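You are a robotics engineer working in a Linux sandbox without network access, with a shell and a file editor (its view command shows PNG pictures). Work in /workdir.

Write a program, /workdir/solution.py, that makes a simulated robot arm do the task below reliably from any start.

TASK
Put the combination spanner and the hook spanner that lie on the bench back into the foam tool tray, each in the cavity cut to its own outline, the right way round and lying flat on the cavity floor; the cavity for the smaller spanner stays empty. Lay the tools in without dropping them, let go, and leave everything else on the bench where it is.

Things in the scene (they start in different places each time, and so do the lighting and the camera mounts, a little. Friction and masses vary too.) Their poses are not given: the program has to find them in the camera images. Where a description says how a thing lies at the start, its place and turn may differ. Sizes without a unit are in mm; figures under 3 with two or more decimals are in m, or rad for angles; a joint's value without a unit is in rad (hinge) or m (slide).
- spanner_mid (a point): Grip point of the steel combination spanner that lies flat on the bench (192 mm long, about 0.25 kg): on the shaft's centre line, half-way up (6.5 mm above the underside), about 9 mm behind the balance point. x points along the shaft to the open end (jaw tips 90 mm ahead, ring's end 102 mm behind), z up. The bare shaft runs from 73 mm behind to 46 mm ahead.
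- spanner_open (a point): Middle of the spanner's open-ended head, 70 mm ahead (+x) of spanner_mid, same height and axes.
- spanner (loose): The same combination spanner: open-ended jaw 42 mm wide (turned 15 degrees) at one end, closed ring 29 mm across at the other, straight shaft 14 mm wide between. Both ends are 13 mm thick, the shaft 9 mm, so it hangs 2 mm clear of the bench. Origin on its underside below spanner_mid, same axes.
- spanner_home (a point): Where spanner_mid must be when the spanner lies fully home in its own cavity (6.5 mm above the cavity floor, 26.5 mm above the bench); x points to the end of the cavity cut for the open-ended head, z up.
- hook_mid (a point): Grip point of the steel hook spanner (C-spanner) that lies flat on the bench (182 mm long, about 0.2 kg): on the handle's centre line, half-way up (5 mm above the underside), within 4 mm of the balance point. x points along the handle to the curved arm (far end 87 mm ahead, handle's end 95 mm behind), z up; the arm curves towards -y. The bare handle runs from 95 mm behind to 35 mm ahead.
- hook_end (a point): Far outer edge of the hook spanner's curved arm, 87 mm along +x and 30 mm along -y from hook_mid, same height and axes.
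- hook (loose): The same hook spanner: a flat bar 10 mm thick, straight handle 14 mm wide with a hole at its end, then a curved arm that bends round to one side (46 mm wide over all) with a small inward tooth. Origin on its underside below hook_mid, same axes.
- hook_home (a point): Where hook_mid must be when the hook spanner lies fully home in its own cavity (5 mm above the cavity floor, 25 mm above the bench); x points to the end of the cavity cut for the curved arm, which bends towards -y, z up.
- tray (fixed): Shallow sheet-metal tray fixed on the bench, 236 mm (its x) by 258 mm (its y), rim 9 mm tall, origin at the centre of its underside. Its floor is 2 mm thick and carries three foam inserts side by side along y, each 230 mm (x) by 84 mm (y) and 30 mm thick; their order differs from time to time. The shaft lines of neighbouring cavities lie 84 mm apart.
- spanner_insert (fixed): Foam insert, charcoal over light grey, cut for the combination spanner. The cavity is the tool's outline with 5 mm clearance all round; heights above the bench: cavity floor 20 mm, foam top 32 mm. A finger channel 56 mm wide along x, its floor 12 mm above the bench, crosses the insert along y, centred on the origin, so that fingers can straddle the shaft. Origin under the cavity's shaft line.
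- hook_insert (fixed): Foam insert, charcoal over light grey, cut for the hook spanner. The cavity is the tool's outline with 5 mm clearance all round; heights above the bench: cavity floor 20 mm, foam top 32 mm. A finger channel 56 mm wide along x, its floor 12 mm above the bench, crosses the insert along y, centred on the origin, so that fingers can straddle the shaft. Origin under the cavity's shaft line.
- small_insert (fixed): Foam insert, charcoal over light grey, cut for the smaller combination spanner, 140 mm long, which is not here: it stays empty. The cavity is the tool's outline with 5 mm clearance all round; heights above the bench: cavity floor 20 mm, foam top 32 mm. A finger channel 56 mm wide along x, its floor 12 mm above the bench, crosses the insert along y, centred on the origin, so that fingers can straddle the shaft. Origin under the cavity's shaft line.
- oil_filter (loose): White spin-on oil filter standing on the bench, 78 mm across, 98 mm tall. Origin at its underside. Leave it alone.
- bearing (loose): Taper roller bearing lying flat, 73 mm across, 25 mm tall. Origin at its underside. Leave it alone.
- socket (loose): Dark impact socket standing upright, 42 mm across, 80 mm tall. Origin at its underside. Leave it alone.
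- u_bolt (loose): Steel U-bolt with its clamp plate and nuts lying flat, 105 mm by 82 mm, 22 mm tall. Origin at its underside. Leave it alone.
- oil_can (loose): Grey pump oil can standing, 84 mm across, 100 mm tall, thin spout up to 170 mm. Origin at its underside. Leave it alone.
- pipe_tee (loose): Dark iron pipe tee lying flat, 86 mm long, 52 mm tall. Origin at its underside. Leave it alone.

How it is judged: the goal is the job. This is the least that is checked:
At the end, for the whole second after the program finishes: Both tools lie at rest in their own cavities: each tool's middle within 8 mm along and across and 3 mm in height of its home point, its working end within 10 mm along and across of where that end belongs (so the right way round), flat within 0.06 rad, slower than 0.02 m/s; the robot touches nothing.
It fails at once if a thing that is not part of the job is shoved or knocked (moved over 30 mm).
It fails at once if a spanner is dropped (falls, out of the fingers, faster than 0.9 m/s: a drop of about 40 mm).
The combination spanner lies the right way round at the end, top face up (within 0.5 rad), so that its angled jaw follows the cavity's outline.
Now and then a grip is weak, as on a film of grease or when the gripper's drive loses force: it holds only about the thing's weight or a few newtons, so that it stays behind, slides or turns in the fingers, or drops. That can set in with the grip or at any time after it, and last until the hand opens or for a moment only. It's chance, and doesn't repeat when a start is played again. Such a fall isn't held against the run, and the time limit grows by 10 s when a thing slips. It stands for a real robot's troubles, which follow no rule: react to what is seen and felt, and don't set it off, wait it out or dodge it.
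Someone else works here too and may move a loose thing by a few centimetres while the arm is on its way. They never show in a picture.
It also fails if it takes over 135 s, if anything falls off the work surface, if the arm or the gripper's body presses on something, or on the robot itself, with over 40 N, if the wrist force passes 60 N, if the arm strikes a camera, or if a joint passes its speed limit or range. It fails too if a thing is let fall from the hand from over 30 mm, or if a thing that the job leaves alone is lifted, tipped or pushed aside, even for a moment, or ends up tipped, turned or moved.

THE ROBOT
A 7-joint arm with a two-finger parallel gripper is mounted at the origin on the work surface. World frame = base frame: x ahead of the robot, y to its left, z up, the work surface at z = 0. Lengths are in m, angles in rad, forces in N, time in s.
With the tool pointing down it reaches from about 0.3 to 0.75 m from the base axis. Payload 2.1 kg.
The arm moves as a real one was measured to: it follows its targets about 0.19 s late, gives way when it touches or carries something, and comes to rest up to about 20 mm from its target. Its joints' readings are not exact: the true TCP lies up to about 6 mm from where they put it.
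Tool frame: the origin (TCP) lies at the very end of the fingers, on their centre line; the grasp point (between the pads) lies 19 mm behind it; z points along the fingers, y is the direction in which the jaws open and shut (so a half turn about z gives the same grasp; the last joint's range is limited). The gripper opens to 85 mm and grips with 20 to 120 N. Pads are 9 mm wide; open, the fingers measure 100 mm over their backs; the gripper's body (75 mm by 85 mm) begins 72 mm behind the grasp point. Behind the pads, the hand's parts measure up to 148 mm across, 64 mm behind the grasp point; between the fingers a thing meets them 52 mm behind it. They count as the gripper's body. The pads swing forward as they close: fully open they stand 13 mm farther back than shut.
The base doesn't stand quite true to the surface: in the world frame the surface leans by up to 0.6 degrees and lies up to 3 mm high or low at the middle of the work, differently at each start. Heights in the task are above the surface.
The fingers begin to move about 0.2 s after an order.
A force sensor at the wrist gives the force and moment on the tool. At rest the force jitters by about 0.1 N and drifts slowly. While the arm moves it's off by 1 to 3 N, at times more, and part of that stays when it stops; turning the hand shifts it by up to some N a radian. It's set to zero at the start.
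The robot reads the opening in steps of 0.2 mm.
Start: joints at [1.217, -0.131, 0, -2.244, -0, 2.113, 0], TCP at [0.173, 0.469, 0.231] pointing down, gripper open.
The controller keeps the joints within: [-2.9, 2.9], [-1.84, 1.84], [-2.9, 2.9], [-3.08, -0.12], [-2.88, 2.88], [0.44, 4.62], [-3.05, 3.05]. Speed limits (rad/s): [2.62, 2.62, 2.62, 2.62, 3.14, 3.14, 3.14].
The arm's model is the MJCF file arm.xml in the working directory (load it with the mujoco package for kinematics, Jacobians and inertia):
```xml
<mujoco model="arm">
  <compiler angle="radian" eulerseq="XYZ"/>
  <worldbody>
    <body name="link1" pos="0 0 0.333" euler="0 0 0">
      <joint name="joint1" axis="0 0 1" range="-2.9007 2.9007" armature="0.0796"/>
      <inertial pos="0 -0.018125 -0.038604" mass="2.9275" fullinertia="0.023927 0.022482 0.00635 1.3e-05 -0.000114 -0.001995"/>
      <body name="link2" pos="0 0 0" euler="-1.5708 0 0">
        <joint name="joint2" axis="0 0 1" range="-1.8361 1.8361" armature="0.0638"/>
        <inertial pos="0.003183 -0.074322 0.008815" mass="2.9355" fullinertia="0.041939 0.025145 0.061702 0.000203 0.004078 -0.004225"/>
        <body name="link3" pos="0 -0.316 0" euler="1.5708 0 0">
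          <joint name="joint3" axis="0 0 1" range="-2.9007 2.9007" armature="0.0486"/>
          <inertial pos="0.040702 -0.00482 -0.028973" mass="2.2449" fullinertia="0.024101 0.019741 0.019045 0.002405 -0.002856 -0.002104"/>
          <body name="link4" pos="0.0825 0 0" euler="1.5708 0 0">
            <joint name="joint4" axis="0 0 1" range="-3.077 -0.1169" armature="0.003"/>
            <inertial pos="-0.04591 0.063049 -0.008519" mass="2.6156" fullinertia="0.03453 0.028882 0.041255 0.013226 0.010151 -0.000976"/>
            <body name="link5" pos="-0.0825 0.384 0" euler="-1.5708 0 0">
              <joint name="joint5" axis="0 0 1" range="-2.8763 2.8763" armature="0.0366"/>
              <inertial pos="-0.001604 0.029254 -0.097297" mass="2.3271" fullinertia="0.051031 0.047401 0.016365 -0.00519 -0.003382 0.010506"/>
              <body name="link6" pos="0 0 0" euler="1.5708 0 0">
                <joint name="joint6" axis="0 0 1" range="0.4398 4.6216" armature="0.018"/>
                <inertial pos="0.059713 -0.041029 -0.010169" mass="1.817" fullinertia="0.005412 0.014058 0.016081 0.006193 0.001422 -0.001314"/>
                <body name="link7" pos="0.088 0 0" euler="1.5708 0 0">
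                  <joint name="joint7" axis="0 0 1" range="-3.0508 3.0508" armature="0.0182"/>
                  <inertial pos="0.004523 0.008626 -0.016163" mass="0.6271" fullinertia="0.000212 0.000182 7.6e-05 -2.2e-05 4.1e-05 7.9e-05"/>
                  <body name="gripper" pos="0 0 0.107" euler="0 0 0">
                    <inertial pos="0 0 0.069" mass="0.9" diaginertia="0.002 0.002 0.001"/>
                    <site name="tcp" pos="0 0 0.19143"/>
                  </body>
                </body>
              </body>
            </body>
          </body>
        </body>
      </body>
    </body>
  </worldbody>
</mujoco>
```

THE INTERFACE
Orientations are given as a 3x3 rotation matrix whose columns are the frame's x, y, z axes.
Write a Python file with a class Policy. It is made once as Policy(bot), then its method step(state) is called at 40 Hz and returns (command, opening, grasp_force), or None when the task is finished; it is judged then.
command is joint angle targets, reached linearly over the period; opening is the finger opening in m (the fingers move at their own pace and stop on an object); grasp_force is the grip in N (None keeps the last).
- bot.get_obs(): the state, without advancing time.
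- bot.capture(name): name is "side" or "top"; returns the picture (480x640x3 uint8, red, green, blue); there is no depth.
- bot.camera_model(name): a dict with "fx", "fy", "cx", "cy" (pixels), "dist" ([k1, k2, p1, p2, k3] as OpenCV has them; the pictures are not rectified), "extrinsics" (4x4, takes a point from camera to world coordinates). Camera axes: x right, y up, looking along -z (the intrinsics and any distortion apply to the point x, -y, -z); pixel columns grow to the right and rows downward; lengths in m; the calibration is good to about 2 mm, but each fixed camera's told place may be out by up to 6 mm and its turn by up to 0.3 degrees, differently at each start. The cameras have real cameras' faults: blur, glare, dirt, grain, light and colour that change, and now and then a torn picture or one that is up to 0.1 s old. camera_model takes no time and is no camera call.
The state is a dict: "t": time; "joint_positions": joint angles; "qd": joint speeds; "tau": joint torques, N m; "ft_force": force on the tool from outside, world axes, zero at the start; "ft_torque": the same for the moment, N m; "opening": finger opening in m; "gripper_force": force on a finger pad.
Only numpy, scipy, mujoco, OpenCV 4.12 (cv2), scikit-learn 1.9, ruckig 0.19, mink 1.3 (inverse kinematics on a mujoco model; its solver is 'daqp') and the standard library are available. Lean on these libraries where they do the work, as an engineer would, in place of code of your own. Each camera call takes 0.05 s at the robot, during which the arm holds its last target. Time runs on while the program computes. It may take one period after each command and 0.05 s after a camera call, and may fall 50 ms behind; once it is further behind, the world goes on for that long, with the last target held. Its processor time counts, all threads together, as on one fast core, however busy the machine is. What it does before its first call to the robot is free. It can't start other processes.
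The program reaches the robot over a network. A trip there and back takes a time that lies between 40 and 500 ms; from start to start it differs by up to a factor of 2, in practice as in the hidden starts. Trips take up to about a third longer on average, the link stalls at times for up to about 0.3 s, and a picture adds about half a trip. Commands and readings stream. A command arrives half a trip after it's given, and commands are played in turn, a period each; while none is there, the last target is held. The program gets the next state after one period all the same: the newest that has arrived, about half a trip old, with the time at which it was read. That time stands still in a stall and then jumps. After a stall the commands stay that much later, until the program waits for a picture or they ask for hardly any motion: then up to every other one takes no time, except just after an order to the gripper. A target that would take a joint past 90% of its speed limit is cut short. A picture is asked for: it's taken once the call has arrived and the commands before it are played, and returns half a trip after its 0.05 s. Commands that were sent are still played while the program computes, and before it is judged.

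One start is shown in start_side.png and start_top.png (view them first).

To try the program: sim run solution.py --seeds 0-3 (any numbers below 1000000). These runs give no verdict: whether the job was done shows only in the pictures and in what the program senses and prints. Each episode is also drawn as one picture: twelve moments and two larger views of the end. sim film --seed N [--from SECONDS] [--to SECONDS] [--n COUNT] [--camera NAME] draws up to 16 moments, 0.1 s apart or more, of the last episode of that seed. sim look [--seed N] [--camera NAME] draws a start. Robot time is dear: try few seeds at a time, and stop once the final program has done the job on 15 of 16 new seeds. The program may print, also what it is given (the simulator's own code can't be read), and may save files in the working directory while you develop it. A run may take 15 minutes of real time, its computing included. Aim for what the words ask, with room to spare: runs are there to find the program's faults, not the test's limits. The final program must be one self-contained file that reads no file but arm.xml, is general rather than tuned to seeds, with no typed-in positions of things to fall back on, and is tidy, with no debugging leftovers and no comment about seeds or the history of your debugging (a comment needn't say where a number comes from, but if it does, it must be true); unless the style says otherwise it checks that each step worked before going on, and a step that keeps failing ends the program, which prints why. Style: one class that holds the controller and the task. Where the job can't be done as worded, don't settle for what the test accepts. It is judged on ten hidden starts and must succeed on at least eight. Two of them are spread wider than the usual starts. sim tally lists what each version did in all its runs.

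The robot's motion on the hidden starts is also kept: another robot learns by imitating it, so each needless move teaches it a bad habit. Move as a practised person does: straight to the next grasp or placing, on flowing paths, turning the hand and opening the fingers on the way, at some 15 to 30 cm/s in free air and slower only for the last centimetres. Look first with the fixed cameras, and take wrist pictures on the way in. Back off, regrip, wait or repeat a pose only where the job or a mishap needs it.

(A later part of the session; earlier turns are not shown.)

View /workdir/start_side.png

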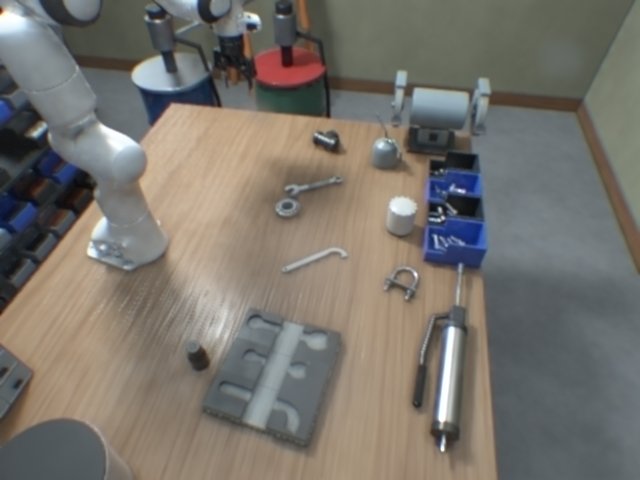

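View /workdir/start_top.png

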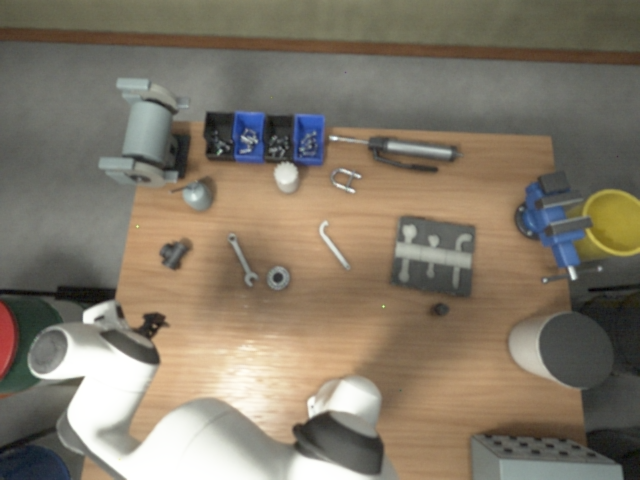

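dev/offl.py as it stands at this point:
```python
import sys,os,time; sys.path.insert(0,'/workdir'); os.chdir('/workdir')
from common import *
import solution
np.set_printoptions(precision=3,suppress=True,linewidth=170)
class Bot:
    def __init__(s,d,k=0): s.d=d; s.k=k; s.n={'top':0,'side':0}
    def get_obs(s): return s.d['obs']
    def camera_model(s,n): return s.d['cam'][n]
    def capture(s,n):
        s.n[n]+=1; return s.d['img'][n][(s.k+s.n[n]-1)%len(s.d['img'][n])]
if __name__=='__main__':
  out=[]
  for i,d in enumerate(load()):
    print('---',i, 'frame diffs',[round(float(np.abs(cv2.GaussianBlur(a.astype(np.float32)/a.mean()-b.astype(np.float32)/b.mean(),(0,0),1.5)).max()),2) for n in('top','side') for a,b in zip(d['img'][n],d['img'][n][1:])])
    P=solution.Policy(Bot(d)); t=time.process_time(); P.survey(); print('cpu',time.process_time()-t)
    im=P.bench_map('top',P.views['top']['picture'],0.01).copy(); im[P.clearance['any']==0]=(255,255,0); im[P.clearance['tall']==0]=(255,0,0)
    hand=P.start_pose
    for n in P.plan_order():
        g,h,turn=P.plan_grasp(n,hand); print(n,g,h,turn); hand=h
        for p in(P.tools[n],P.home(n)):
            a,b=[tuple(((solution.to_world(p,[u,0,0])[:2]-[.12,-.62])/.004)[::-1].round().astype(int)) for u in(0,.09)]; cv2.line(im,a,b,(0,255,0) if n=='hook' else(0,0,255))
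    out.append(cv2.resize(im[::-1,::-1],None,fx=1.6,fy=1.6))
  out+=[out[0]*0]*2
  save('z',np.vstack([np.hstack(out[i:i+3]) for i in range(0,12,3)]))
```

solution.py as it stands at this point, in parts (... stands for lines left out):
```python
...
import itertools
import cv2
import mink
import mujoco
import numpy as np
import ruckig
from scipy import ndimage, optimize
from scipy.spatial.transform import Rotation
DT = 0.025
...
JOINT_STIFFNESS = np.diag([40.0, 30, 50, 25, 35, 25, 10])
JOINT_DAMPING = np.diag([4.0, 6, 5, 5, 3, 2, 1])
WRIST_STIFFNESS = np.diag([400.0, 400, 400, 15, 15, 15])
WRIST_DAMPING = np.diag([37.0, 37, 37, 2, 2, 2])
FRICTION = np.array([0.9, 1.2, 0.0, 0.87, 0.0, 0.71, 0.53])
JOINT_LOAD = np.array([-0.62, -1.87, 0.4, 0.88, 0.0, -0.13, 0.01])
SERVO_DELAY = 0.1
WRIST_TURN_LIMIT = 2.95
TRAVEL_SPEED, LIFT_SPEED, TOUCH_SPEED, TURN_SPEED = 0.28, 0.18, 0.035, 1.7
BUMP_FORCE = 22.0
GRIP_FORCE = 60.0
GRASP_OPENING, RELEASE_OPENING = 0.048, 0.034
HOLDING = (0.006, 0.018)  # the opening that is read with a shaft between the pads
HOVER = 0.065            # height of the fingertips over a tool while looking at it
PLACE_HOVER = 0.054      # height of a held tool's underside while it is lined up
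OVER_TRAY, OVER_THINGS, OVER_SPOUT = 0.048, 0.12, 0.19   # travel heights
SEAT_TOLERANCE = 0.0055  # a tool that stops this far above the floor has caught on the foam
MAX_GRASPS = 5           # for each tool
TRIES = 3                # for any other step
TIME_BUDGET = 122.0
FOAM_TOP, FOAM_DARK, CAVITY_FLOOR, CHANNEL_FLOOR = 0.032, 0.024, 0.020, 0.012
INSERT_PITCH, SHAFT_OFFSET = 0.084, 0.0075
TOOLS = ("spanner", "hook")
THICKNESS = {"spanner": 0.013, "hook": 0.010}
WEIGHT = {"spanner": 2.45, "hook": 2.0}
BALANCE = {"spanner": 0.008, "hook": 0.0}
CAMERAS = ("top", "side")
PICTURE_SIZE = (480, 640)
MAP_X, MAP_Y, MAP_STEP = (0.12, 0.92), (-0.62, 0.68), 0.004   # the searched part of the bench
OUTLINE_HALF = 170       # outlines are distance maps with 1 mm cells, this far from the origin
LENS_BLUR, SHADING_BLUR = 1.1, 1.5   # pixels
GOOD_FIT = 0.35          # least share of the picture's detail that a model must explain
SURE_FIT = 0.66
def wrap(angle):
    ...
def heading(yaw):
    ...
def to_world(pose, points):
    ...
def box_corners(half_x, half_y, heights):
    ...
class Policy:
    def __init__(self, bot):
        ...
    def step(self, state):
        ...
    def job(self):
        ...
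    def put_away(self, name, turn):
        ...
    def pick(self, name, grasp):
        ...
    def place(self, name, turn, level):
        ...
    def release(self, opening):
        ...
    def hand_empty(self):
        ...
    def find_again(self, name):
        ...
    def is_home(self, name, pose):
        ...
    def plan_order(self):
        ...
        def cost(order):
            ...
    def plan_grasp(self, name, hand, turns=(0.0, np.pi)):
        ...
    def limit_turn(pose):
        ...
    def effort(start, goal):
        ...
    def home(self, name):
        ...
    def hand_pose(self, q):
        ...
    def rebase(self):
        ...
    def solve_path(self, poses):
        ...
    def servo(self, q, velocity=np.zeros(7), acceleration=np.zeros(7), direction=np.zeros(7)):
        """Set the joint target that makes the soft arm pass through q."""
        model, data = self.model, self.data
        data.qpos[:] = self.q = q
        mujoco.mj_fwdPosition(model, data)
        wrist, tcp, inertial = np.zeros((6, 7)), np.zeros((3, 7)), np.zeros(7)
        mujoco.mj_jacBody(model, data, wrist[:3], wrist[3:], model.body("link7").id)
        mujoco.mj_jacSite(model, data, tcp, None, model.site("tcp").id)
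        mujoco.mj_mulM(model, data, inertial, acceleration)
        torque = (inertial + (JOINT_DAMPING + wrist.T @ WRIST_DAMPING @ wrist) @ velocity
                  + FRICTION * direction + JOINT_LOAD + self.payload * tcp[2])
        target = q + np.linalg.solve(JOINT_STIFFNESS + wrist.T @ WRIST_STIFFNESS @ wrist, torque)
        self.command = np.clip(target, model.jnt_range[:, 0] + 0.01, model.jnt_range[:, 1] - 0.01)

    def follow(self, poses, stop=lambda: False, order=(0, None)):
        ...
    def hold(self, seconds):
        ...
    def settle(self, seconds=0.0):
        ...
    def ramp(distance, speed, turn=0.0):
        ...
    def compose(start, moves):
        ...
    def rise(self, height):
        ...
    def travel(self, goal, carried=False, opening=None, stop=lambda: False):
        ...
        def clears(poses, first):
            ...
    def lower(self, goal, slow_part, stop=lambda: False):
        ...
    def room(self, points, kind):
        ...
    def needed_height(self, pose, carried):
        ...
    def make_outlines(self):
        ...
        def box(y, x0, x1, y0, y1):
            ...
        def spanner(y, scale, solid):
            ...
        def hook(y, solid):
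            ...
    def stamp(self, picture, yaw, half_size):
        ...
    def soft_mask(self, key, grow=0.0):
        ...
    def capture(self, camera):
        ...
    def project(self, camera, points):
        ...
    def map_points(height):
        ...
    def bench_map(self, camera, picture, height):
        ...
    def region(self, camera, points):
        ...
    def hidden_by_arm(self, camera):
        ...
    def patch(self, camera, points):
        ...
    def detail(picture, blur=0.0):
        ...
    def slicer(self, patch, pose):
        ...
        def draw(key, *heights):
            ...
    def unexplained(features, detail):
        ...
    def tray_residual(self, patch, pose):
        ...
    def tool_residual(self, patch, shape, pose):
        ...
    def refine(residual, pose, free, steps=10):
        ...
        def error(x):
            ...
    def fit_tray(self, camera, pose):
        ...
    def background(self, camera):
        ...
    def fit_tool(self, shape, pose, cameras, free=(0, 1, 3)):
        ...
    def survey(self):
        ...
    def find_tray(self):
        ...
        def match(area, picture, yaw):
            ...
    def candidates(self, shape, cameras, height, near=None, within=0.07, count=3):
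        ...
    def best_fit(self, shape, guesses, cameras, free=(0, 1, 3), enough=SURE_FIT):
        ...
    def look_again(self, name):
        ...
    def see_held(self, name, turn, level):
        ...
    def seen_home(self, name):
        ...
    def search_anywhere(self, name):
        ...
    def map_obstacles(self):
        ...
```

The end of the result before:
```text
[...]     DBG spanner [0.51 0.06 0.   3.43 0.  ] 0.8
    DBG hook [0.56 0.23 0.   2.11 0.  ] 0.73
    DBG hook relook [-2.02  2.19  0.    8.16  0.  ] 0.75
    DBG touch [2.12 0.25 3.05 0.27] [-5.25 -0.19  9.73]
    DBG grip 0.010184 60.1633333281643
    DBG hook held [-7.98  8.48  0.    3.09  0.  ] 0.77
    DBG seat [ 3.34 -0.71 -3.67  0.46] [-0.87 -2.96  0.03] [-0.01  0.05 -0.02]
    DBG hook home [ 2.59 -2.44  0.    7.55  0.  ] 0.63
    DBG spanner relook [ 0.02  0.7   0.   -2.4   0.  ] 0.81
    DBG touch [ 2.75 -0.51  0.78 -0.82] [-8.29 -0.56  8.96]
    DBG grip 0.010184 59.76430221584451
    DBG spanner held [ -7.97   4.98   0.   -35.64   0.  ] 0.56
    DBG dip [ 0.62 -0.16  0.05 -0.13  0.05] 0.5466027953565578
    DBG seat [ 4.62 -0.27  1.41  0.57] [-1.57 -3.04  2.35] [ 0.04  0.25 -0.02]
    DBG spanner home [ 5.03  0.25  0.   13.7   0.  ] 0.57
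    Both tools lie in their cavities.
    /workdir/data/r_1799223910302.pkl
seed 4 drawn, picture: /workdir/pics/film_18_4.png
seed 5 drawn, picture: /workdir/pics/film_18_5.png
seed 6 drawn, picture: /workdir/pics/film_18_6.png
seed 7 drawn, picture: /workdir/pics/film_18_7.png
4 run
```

```bash
cd /workdir/dev; export OMP_NUM_THREADS=1 OPENBLAS_NUM_THREADS=1; python show.py 906659 914942 910302; cat > fr2.py <<'E'
from offl import *
S=solution
def terms(q,qd):
    DD.qpos[:]=q; DD.qvel[:]=qd; mujoco.mj_forward(M,DD); J=np.zeros((6,7)); mujoco.mj_jacBody(M,DD,J[:3],J[3:],7); Jt=np.zeros((3,7)); mujoco.mj_jacSite(M,DD,Jt,None,0)
    Mm=np.zeros((7,7))
    for j in range(7): mujoco.mj_mulM(M,DD,Mm[j],np.eye(7)[j])
    return J,Jt,DD.qfrc_bias.copy(),Mm,DD.site_xmat[0].reshape(3,3).copy(),DD.xpos[7].copy(),DD.site_xpos[0].copy()
rows=[[] for _ in range(7)]
for fi,f in enumerate(sorted(glob.glob('data/r_*.pkl'))):
    r=pickle.load(open(f,'rb')); log=r['log']
    t=np.array([l[0]['t'] for l in log]); q=np.array([l[0]['joint_positions'] for l in log]); qc=np.array([l[2] for l in log])
    tau=np.array([l[0]['tau'] for l in log]); qd=np.array([l[0]['qd'] for l in log]); T=[terms(a,b) for a,b in zip(q,qd)]
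    res=tau-np.array([x[2] for x in T]); gf=np.array([l[0]['gripper_force'] for l in log])
    idx=[i for i in range(30,len(t)) if np.abs(qc[i-24:i+1]-qc[i]).max()<1e-6 and np.abs(q[i]-q[i-2]).max()<2e-4]
    tbs=np.array([res[i]-(S.JOINT_STIFFNESS+T[i][0].T@S.WRIST_STIFFNESS@T[i][0])@(qc[i]-q[i]) for i in idx]); 
    if len(idx): print(np.median(tbs,0),tbs.std(0),len(idx))
    qdd=np.gradient(cv2.GaussianBlur(qd,(1,7),1.2),axis=0)*40
    for i in range(5,len(t)-5):
        if abs(t[i+4]-t[i-4]-.2)>.01 or np.abs(qdd[i]).max()>1.: continue
        if T[i][6][2]<(.03 if gf[i]>1 else .008): continue
        fr=res[i]-T[i][3]@qdd[i]; J,Jt,_,_,R=T[i][:5]
        for j in range(7):
            if np.abs(qd[i-2:i+3,j]).min()>.01: rows[j].append((fr[j],np.sign(qd[i,j]),qd[i,j],Jt[2,j]*(gf[i]>20),Jt[2,j],np.cross(R[:,0],[0,0,1])@J[3:,j],q[i,j],np.sign(qd[i,j])*abs(T[i][2][j]),np.sign(qd[i,j])*np.exp(-abs(qd[i,j])/.05)))
for j in (0,1,3,5,6):
    a=np.array(rows[j])
    for cols in([1,3],[1,3,2],[1,3,4],[1,3,4,5],[1,3,6],[1,3,4,7],[1,3,4,2,8],[1,3,4,2,5,6,7,8]):
        A=np.c_[np.ones(len(a)),a[:,cols]]; s=np.linalg.lstsq(A,a[:,0],rcond=1e-4)[0]; print(j,len(a),cols,s,round((A@s-a[:,0]).std(),3))
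E
python fr2.py
```

View /workdir/pics/z.png

View /workdir/pics/tr1.png

```text
[ 0.106  0.082  0.127 -0.36  -0.047 -0.074 -0.016] [0.068 0.02  0.046 0.02  0.008 0.017 0.01 ] 20
[-0.125  0.118 -0.05  -0.241 -0.038 -0.051 -0.018] [0.034 0.059 0.029 0.03  0.01  0.014 0.012] 13
[ 0.091  0.2    0.129 -0.04  -0.012 -0.012 -0.015] [0.018 0.024 0.034 0.008 0.012 0.013 0.012] 18
[-0.187  0.071 -0.126 -0.155 -0.027 -0.029 -0.021] [0.036 0.009 0.049 0.047 0.009 0.021 0.009] 21
[-0.117  0.197 -0.028 -0.103 -0.023 -0.036 -0.02 ] [0.022 0.014 0.017 0.017 0.008 0.014 0.01 ] 70
[-0.248  0.136 -0.15  -0.09  -0.025 -0.024 -0.018] [0.017 0.013 0.017 0.04  0.011 0.013 0.012] 89
0 1129 [1, 3] [-0.692  0.735  0.   ] 0.187
0 1129 [1, 3, 2] [-0.701  1.055  0.    -0.775] 0.154
0 1129 [1, 3, 4] [-0.692  0.735  0.     0.   ] 0.187
0 1129 [1, 3, 4, 5] [-0.692  0.735  0.     0.     0.   ] 0.187
0 1129 [1, 3, 6] [-0.698  0.76   0.     0.154] 0.176
0 1129 [1, 3, 4, 7] [-0.691  0.769  0.     0.    -0.185] 0.186
0 1129 [1, 3, 4, 2, 8] [-0.701  1.058  0.     0.    -0.783 -0.01 ] 0.154
0 1129 [1, 3, 4, 2, 5, 6, 7, 8] [-0.703  1.03   0.     0.    -0.7    0.     0.072  0.027  0.004] 0.151
1 1750 [1, 3] [-1.879  1.21   1.998] 0.239
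1 1750 [1, 3, 2] [-1.882  1.149  1.969  0.289] 0.236
1 1750 [1, 3, 4] [-0.882  1.204  1.955  1.721] 0.222
1 1750 [1, 3, 4, 5] [-0.896  1.204  1.953  1.725 -0.024] 0.222
1 1750 [1, 3, 6] [-1.753  1.208  1.952 -0.432] 0.226
1 1750 [1, 3, 4, 7] [-1.028  1.383  1.938  1.483 -0.005] 0.221
1 1750 [1, 3, 4, 2, 8] [-0.882  1.086  1.923  1.74   0.419  0.331] 0.219
1 1750 [1, 3, 4, 2, 5, 6, 7, 8] [-0.767  1.319  1.902  2.1    0.465 -0.023  0.228 -0.006  0.328] 0.217
3 1263 [1, 3] [0.88  0.867 2.087] 0.208
3 1263 [1, 3, 2] [0.881 0.849 2.092 0.075] 0.208
3 1263 [1, 3, 4] [-0.389  0.862  2.156  3.005] 0.195
3 1263 [1, 3, 4, 5] [-0.402  0.861  2.142  3.113 -0.041] 0.194
3 1263 [1, 3, 6] [1.039 0.865 2.085 0.076] 0.207
3 1263 [1, 3, 4, 7] [-0.446  1.333  2.154  3.141 -0.022] 0.193
3 1263 [1, 3, 4, 2, 8] [-0.28   0.924  2.121  2.767 -0.156 -0.254] 0.192
3 1263 [1, 3, 4, 2, 5, 6, 7, 8] [-0.728  1.483  2.108  3.406 -0.211 -0.044 -0.102 -0.026 -0.291] 0.188
5 1584 [1, 3] [-0.129  0.753  2.321] 0.083
5 1584 [1, 3, 2] [-0.129  0.726  2.39   0.158] 0.081
5 1584 [1, 3, 4] [ 0.088  0.751  2.309 -2.437] 0.083
5 1584 [1, 3, 4, 5] [-0.211  0.764  2.335  1.834 -0.131] 0.052
5 1584 [1, 3, 6] [-0.569  0.751  2.247  0.186] 0.08
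5 1584 [1, 3, 4, 7] [ 0.117  0.661  2.303 -2.758  0.037] 0.083
5 1584 [1, 3, 4, 2, 8] [ 0.093  0.717  2.375 -2.494  0.182  0.019] 0.081
5 1584 [1, 3, 4, 2, 5, 6, 7, 8] [-0.136  0.017  2.355 -0.846  0.209 -0.13   0.07   0.297 -0.004] 0.047
6 1118 [1, 3] [-0.015  0.506 -0.   ] 0.032
6 1118 [1, 3, 2] [-0.011  0.528 -0.    -0.034] 0.025
6 1118 [1, 3, 4] [-0.015  0.506 -0.     0.   ] 0.032
6 1118 [1, 3, 4, 5] [-0.015  0.506 -0.     0.    -1.347] 0.03
6 1118 [1, 3, 6] [-0.015  0.505 -0.     0.007] 0.031
6 1118 [1, 3, 4, 7] [-0.014  0.502 -0.     0.     5.505] 0.031
6 1118 [1, 3, 4, 2, 8] [-0.012  0.531  0.     0.    -0.036 -0.014] 0.024
6 1118 [1, 3, 4, 2, 5, 6, 7, 8] [-0.011  0.524  0.     0.    -0.034 -0.312  0.006  8.499 -0.008] 0.024
```

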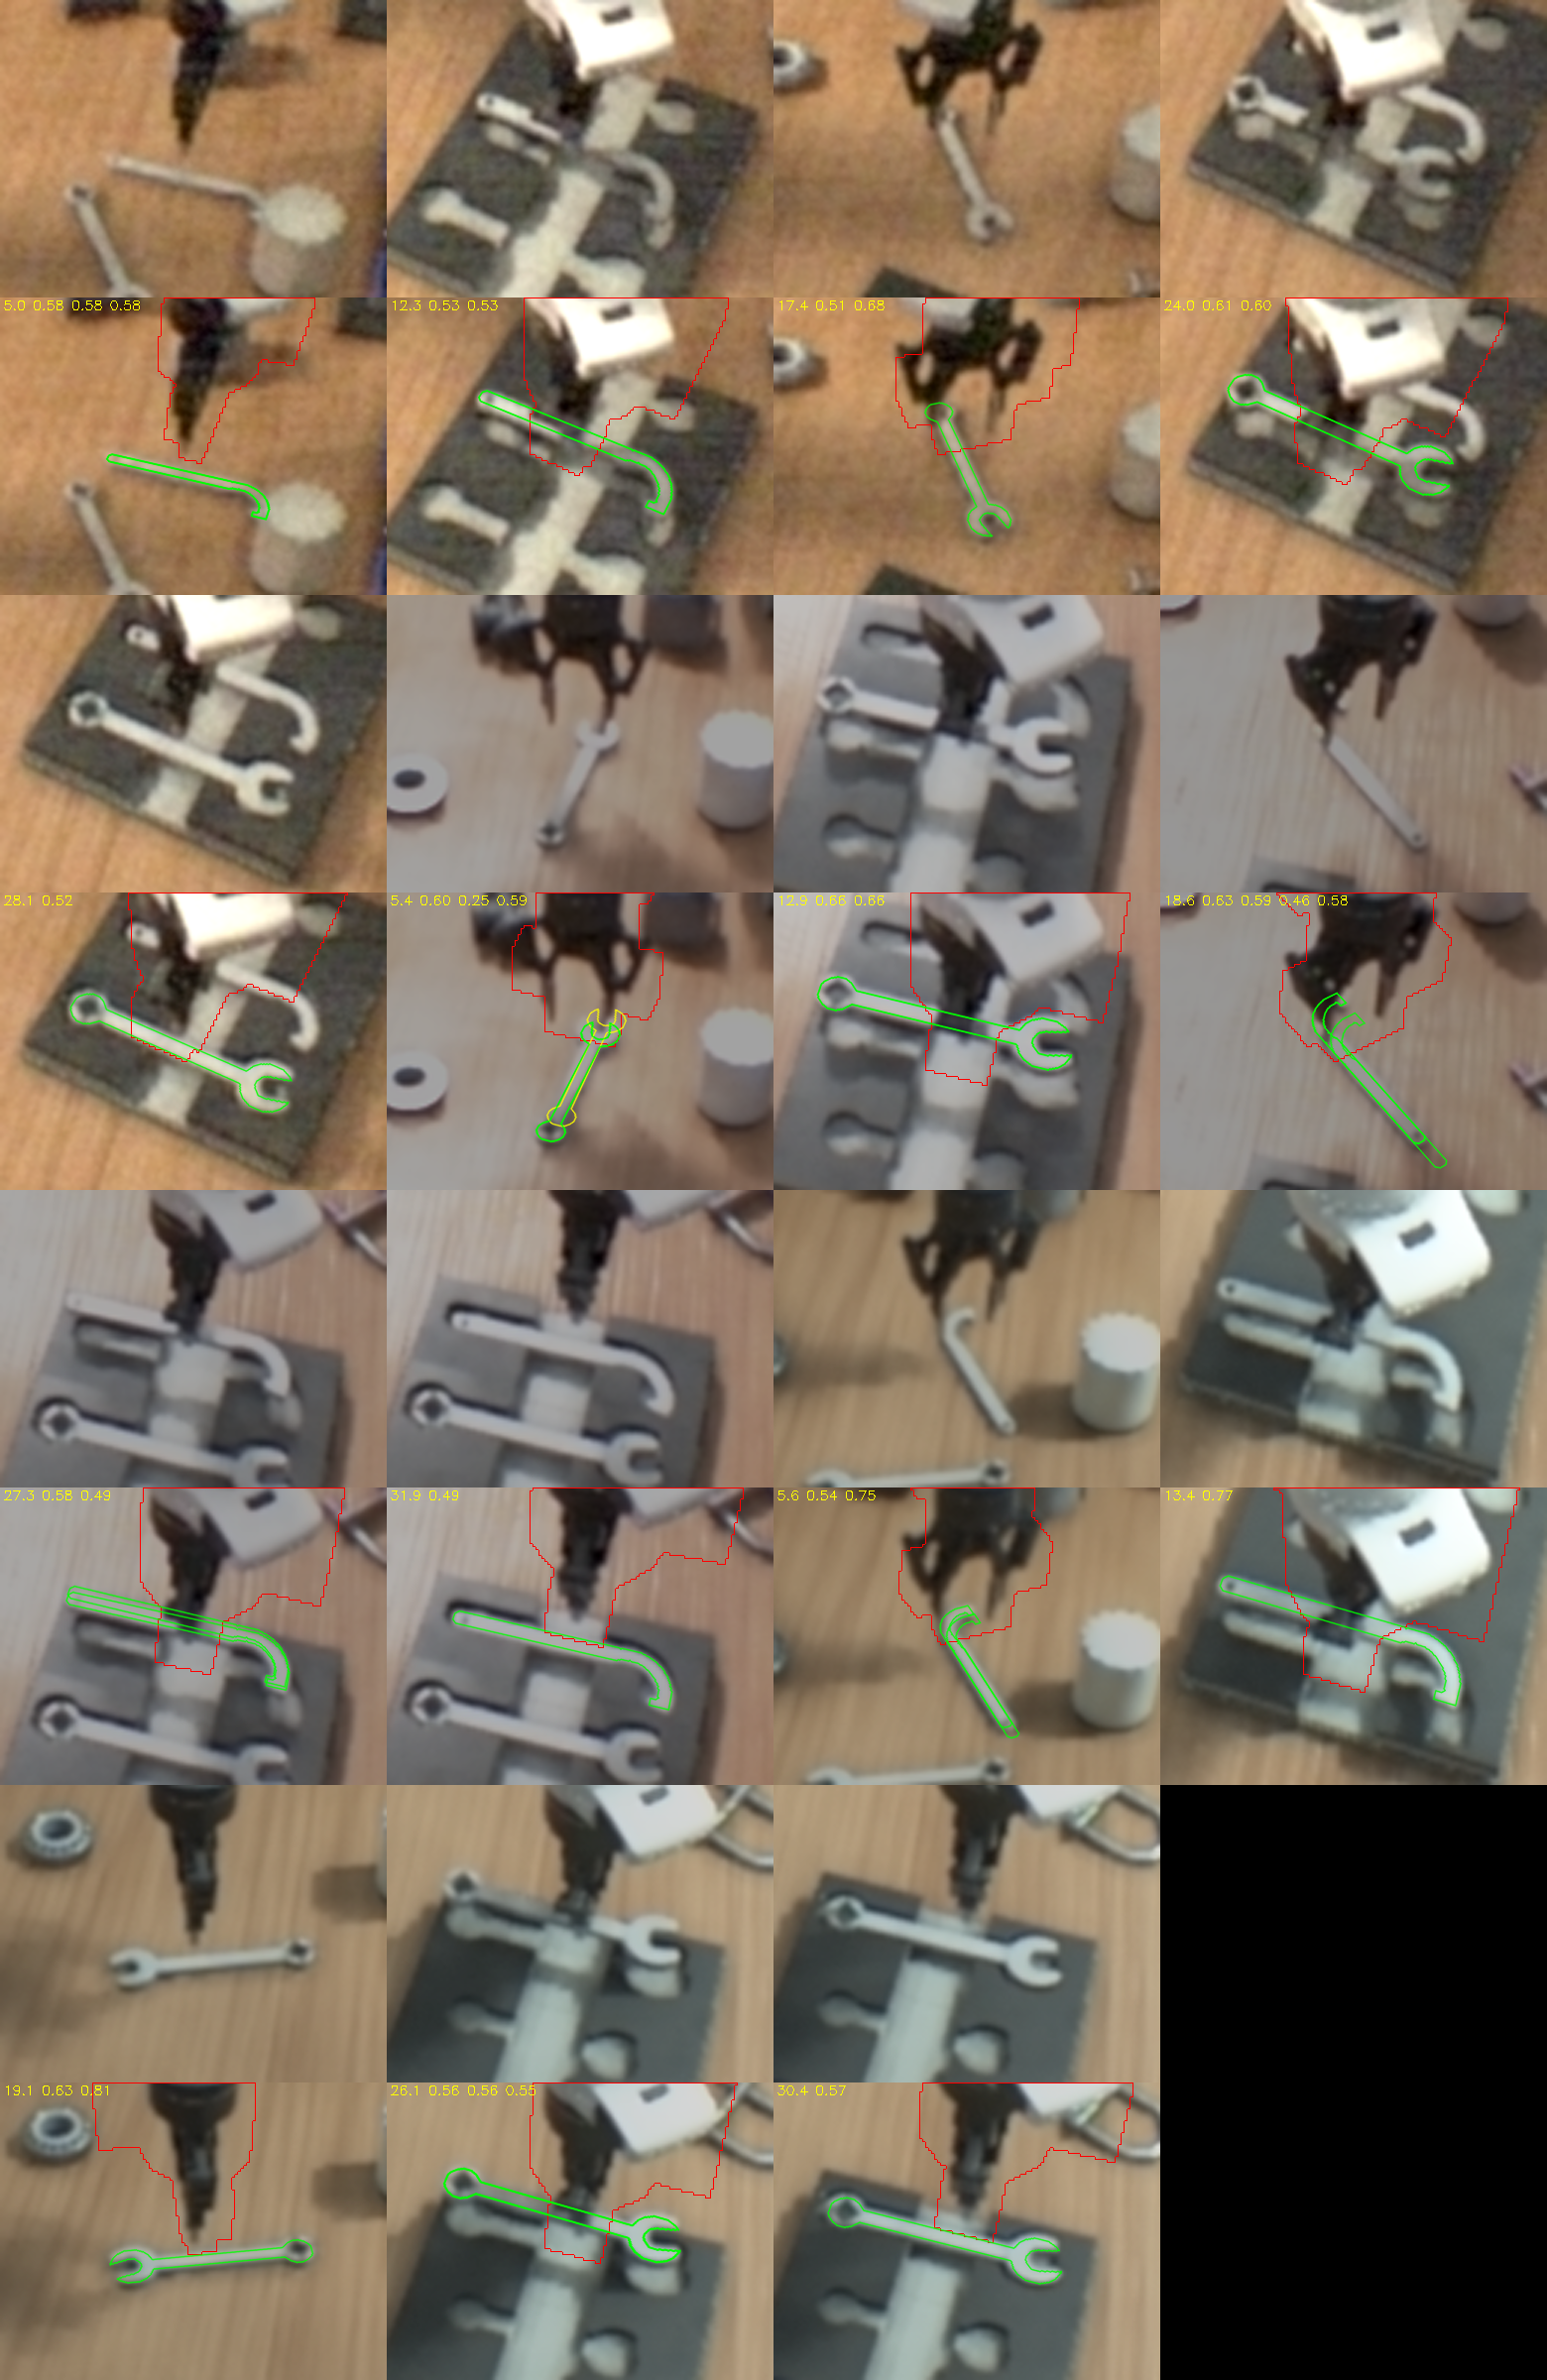

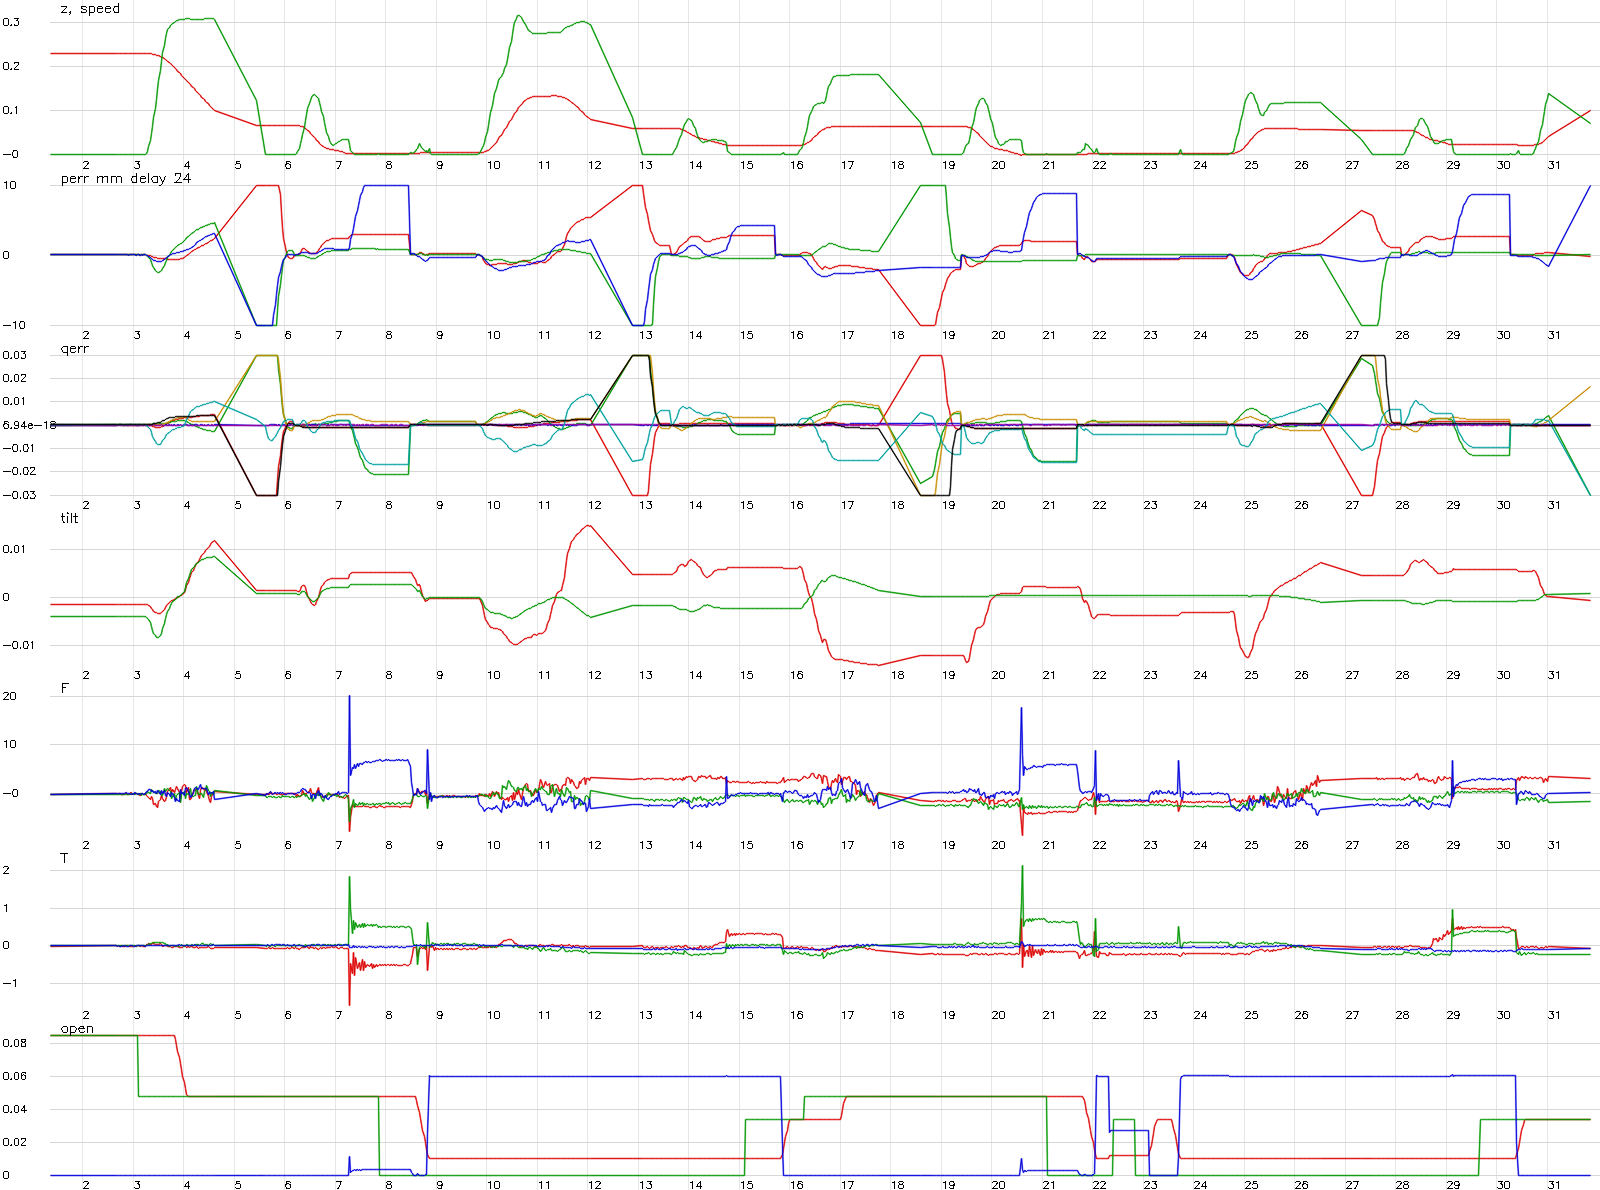

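```bash
cd /workdir/dev; export OMP_NUM_THREADS=1 OPENBLAS_NUM_THREADS=1; cat > fr3.py <<'E'
from offl import *
S=solution
def terms(q):
    DD.qpos[:]=q; mujoco.mj_forward(M,DD); J=np.zeros((6,7)); mujoco.mj_jacBody(M,DD,J[:3],J[3:],7); Jt=np.zeros((3,7)); mujoco.mj_jacSite(M,DD,Jt,None,0)
    Mm=np.zeros((7,7))
    for j in range(7): mujoco.mj_mulM(M,DD,Mm[j],np.eye(7)[j])
    return J,Jt,Mm,DD.site_xmat[0].reshape(3,3).copy(),DD.site_xpos[0].copy()
A=[];b=[];JJ=[]
act=[0,1,3,5,6]
for fi,f in enumerate(sorted(glob.glob('data/r_*.pkl'))):
    r=pickle.load(open(f,'rb')); log=r['log']
    t=np.array([l[0]['t'] for l in log]); q=np.array([l[0]['joint_positions'] for l in log]); qc=np.array([l[2] for l in log]); pay=np.array([l[4] for l in log])
    tau=np.array([l[0]['tau'] for l in log]); T=[terms(a) for a in q]; qd=np.gradient(q,axis=0)*40; qdd=np.gradient(cv2.GaussianBlur(qd,(1,7),1.2),axis=0)*40
    gf=np.array([l[0]['gripper_force'] for l in log]); g=[]
    for a in q: DD.qpos[:]=a; DD.qvel[:]=0; mujoco.mj_forward(M,DD); g.append(DD.qfrc_bias.copy())
    K=np.array([S.JOINT_STIFFNESS+x[0].T@S.WRIST_STIFFNESS@x[0] for x in T]); Dm=np.array([S.JOINT_DAMPING+x[0].T@S.WRIST_DAMPING@x[0] for x in T])
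    cuts=np.r_[0,np.where(np.diff(t)>.2)[0]+1,len(t)]
    for c0,c1 in zip(cuts,cuts[1:]):
        I=np.arange(c0+30,c1-4)
        if len(I)<20: continue
        def u(dl):
            a=int(dl);w=dl-a; return np.einsum('nij,nj->ni',K[I],(1-w)*qc[I-a]+w*qc[I-a-1]-q[I])-np.einsum('nij,nj->ni',Dm[I],qd[I])
        dl=min(np.arange(6,29,.5),key=lambda d:(tau[I]-np.array(g)[I]-u(d)).std(0).sum()); U=u(dl); e=tau[I]-np.array(g)[I]-U; e=np.abs(e-np.median(e,0)).max(1)
        for n,i in enumerate(I):
            J,Jt,Mm,R,p=T[i]
            if e[n]>.15 or np.abs(qd[i]).max()>.2 or np.abs(qdd[i]).max()>.6 or p[2]<(.027 if gf[i]>1 else .007): continue
            if gf[i]>1 and gf[i]<50: continue
            y=U[n]-Mm@qdd[i]-(pay[i] if gf[i]>1 else 0)*Jt[2]
            for k,j in enumerate(act):
                if np.abs(qd[i-2:i+3,j]).min()>.006:
                    row=np.zeros(13); row[k]=np.sign(qd[i,j]); row[5+k]=1; row[10]=Jt[2,j]; row[11]=np.cross(R[:,0],[0,0,1])@J[3:,j]; row[12]=Jt[2,j]*(gf[i]>1)
                    w=[1,1,0,1.5,0,3,3][j]; A.append(row*w); b.append(y[j]*w); JJ.append((j,np.sign(qd[i,j])))
A=np.array(A);b=np.array(b);JJ=np.array(JJ)
for cols in(list(range(10))+[11],list(range(12)),list(range(13))):
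    s=np.linalg.lstsq(A[:,cols],b,rcond=None)[0]; e=A[:,cols]@s-b; print(s[:5],s[5:10],s[10:],[(int(((JJ[:,0]==j)&(JJ[:,1]>0)).sum()),int(((JJ[:,0]==j)&(JJ[:,1]<0)).sum()),round(float(e[JJ[:,0]==j].std()),3)) for j in act])
E
python fr3.py
```

```text
[ 0.     1.105  0.    -1.187  0.   ] [ 0.     1.105  0.    -1.187  0.   ] [3.093] [(0, 0, nan), (4, 0, 0.19), (0, 0, nan), (4, 0, 0.1), (0, 0, nan)]
[-0.     6.276  0.    -1.796 -0.   ] [ 0.     6.276  0.    -1.796  0.   ] [18.209  2.646] [(0, 0, nan), (4, 0, 0.006), (0, 0, nan), (4, 0, 0.085), (0, 0, nan)]
[-0.     6.276  0.    -1.796  0.   ] [ 0.     6.276  0.    -1.796  0.   ] [9.105 2.646 9.105] [(0, 0, nan), (4, 0, 0.006), (0, 0, nan), (4, 0, 0.085), (0, 0, nan)]
numpy/_core/_methods.py:222: RuntimeWarning: Degrees of freedom <= 0 for slice
  ret = _var(a, axis=axis, dtype=dtype, out=out, ddof=ddof,
numpy/_core/_methods.py:180: RuntimeWarning: invalid value encountered in divide
  arrmean = um.true_divide(arrmean, div, out=arrmean,
numpy/_core/_methods.py:214: RuntimeWarning: invalid value encountered in scalar divide
  ret = ret.dtype.type(ret / rcount)
```

```bash
cd /workdir/dev; export OMP_NUM_THREADS=1 OPENBLAS_NUM_THREADS=1; sed -i 's/^        for n,i in enumerate(I):/        if fi==5: print(t[c0],dl,np.percentile(e,[10,50,90]),np.percentile(np.abs(qdd[I]).max(1),[10,50,90]),(tau[I]-np.array(g)[I]-U).std(0))\n&/; s/np.abs(qdd\[i\]).max()>.6/np.abs(qdd[i]).max()>1.5/; s/e\[n\]>.15/e[n]>.3/; s/np.abs(qd\[i\]).max()>.2 /np.abs(qd[i]).max()>.3 /; s/c0+30/c0+4/; s/I=np.arange(c0+4/I=np.arange(max(30,c0+4)/' fr3.py
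python - <<'E'
s=open('fr3.py').read()
s=s.replace("(1-w)*qc[I-a]+w*qc[I-a-1]","(1-w)*qc[np.maximum(I-a,c0-1)]+w*qc[np.maximum(I-a-1,c0-1)]")
open('fr3.py','w').write(s)
E
python fr3.py
```

```text
2.6583 24.5 [0.062 0.413 0.536] [0.6   0.712 2.006] [0.074 0.319 0.073 0.344 0.118 0.315 0.014]
5.4333 24.0 [0.045 0.38  0.723] [0.    0.298 1.081] [0.126 0.383 0.163 0.385 0.065 0.289 0.012]
12.8833 24.0 [0.024 0.462 0.655] [0.    0.194 1.138] [0.118 0.408 0.063 0.342 0.05  0.335 0.028]
18.8333 24.0 [0.019 0.213 0.533] [0.001 0.025 1.069] [0.062 0.23  0.066 0.298 0.029 0.182 0.072]
27.55 24.5 [0.232 0.357 0.494] [0.    0.011 0.901] [0.059 0.257 0.053 0.324 0.04  0.186 0.057]
[1.024 1.239 0.902 0.702 0.537] [-0.588 -2.035  0.878 -0.005  0.019] [-0.117] [(11, 32, 0.094), (180, 72, 0.25), (67, 43, 0.254), (170, 86, 0.227), (8, 29, 0.014)]
[1.024 1.224 0.9   0.702 0.537] [-0.588 -0.482 -0.154 -0.232  0.019] [ 2.6   -0.121] [(11, 32, 0.094), (180, 72, 0.22), (67, 43, 0.234), (170, 86, 0.231), (8, 29, 0.014)]
[1.024 1.223 0.899 0.702 0.537] [-0.588 -0.478 -0.158 -0.233  0.019] [ 2.614 -0.121 -0.028] [(11, 32, 0.094), (180, 72, 0.221), (67, 43, 0.234), (170, 86, 0.23), (8, 29, 0.014)]
```

```bash
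cd /workdir/dev; export OMP_NUM_THREADS=1 OPENBLAS_NUM_THREADS=1; sed -i "s/^        if fi==5: print.*/        if fi==5 and 5<t[c0]<6: plot('z',[(nm,t[I],v[:,[1,3,5]]) for nm,v in (('res',tau[I]-np.array(g)[I]-U),('qd',qd[I]),('qdrep',np.array([l[0]['qd'] for l in log])[I]),('U',U),('tau-g',tau[I]-np.array(g)[I]),('e',qc[I-24]-q[I]))],H=200)/" fr3.py; python fr3.py >/dev/null
```

View /workdir/pics/z.png

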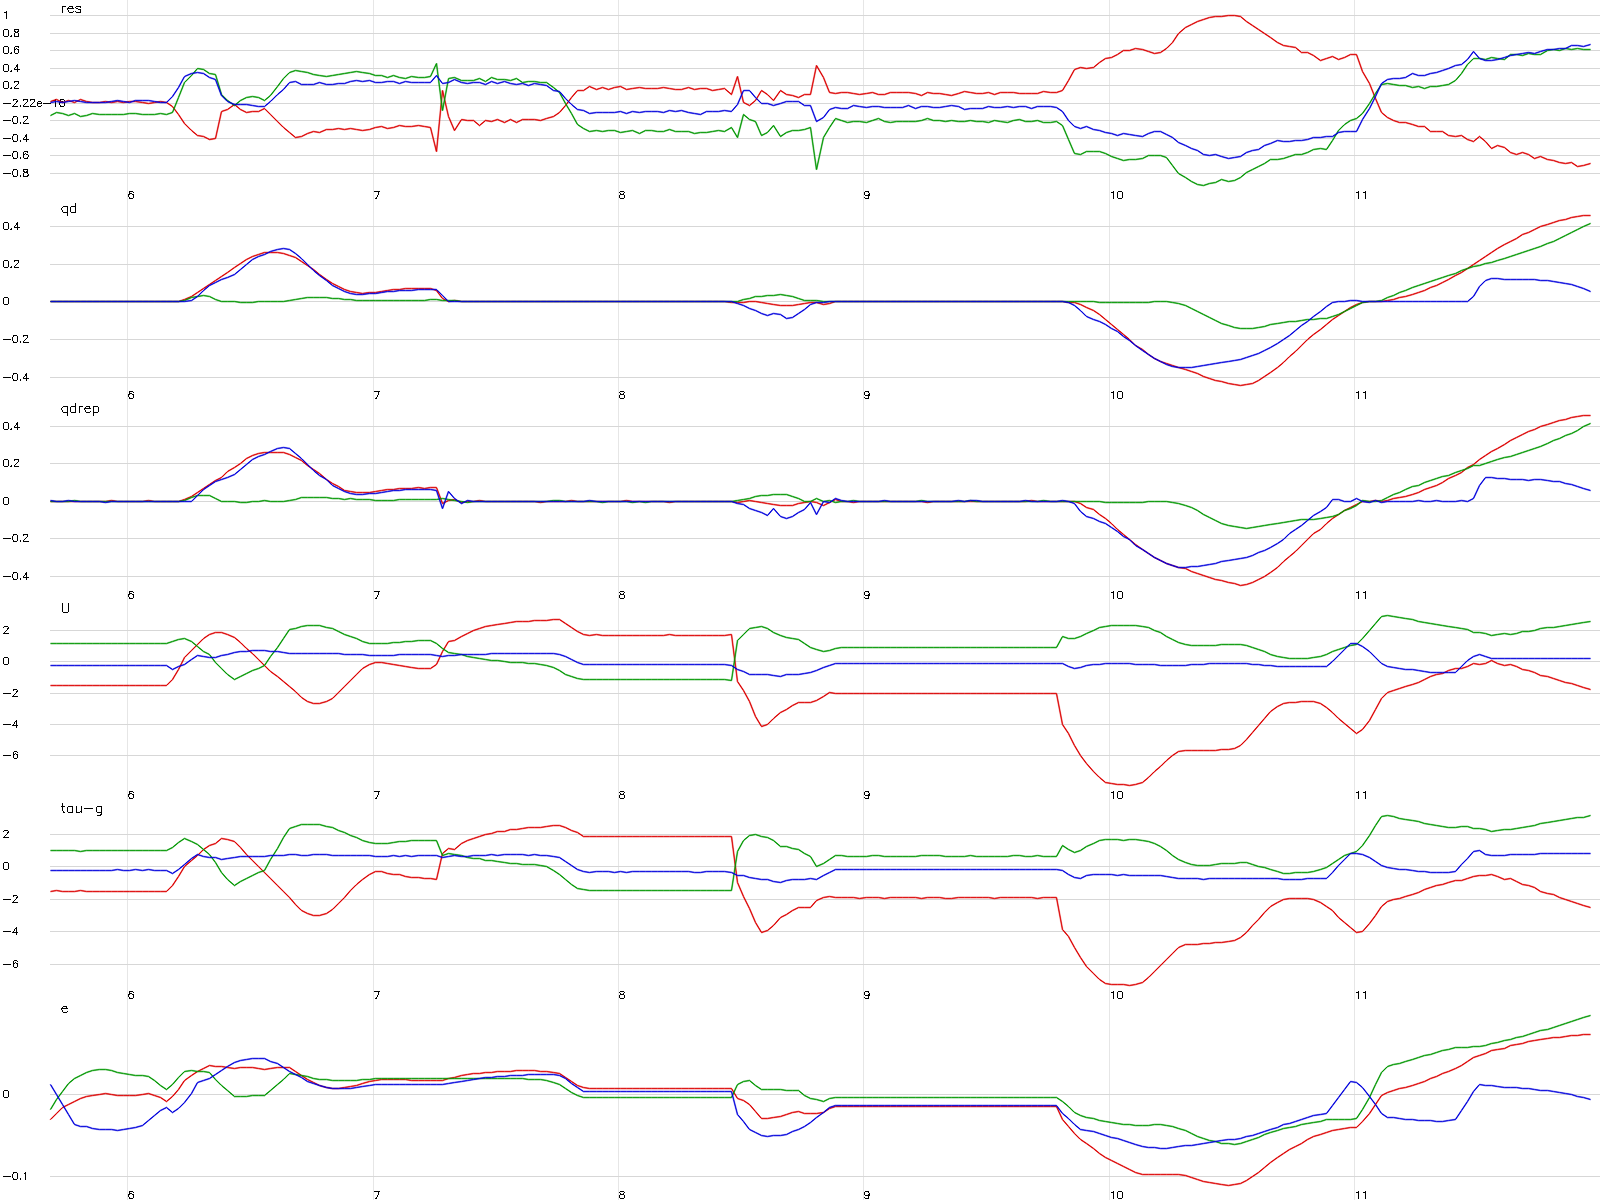

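```bash
cd /workdir/dev; export OMP_NUM_THREADS=1 OPENBLAS_NUM_THREADS=1; sed -i 's/J\[3:\],7)/J[3:],8)/; /if fi==5 and/d; s/e\[n\]>.3/e[n]>.15/' fr3.py; sed -i 's/wrist\[3:\], model.body("link7")/wrist[3:], model.body("gripper")/' ../solution.py; python fr3.py
```

```text
[0.956 1.276 0.905 0.776 0.537] [-0.538 -2.051  0.942 -0.027  0.02 ] [-0.118] [(14, 82, 0.042), (667, 53, 0.248), (289, 44, 0.257), (612, 62, 0.138), (8, 88, 0.02)]
[0.956 1.293 0.91  0.775 0.537] [-0.538 -0.647  0.018 -0.231  0.02 ] [ 2.367 -0.127] [(14, 82, 0.042), (667, 53, 0.224), (289, 44, 0.221), (612, 62, 0.139), (8, 88, 0.02)]
[0.956 1.292 0.913 0.775 0.537] [-0.538 -0.618 -0.004 -0.236  0.02 ] [ 2.431 -0.126 -0.039] [(14, 82, 0.042), (667, 53, 0.223), (289, 44, 0.223), (612, 62, 0.138), (8, 88, 0.02)]
```

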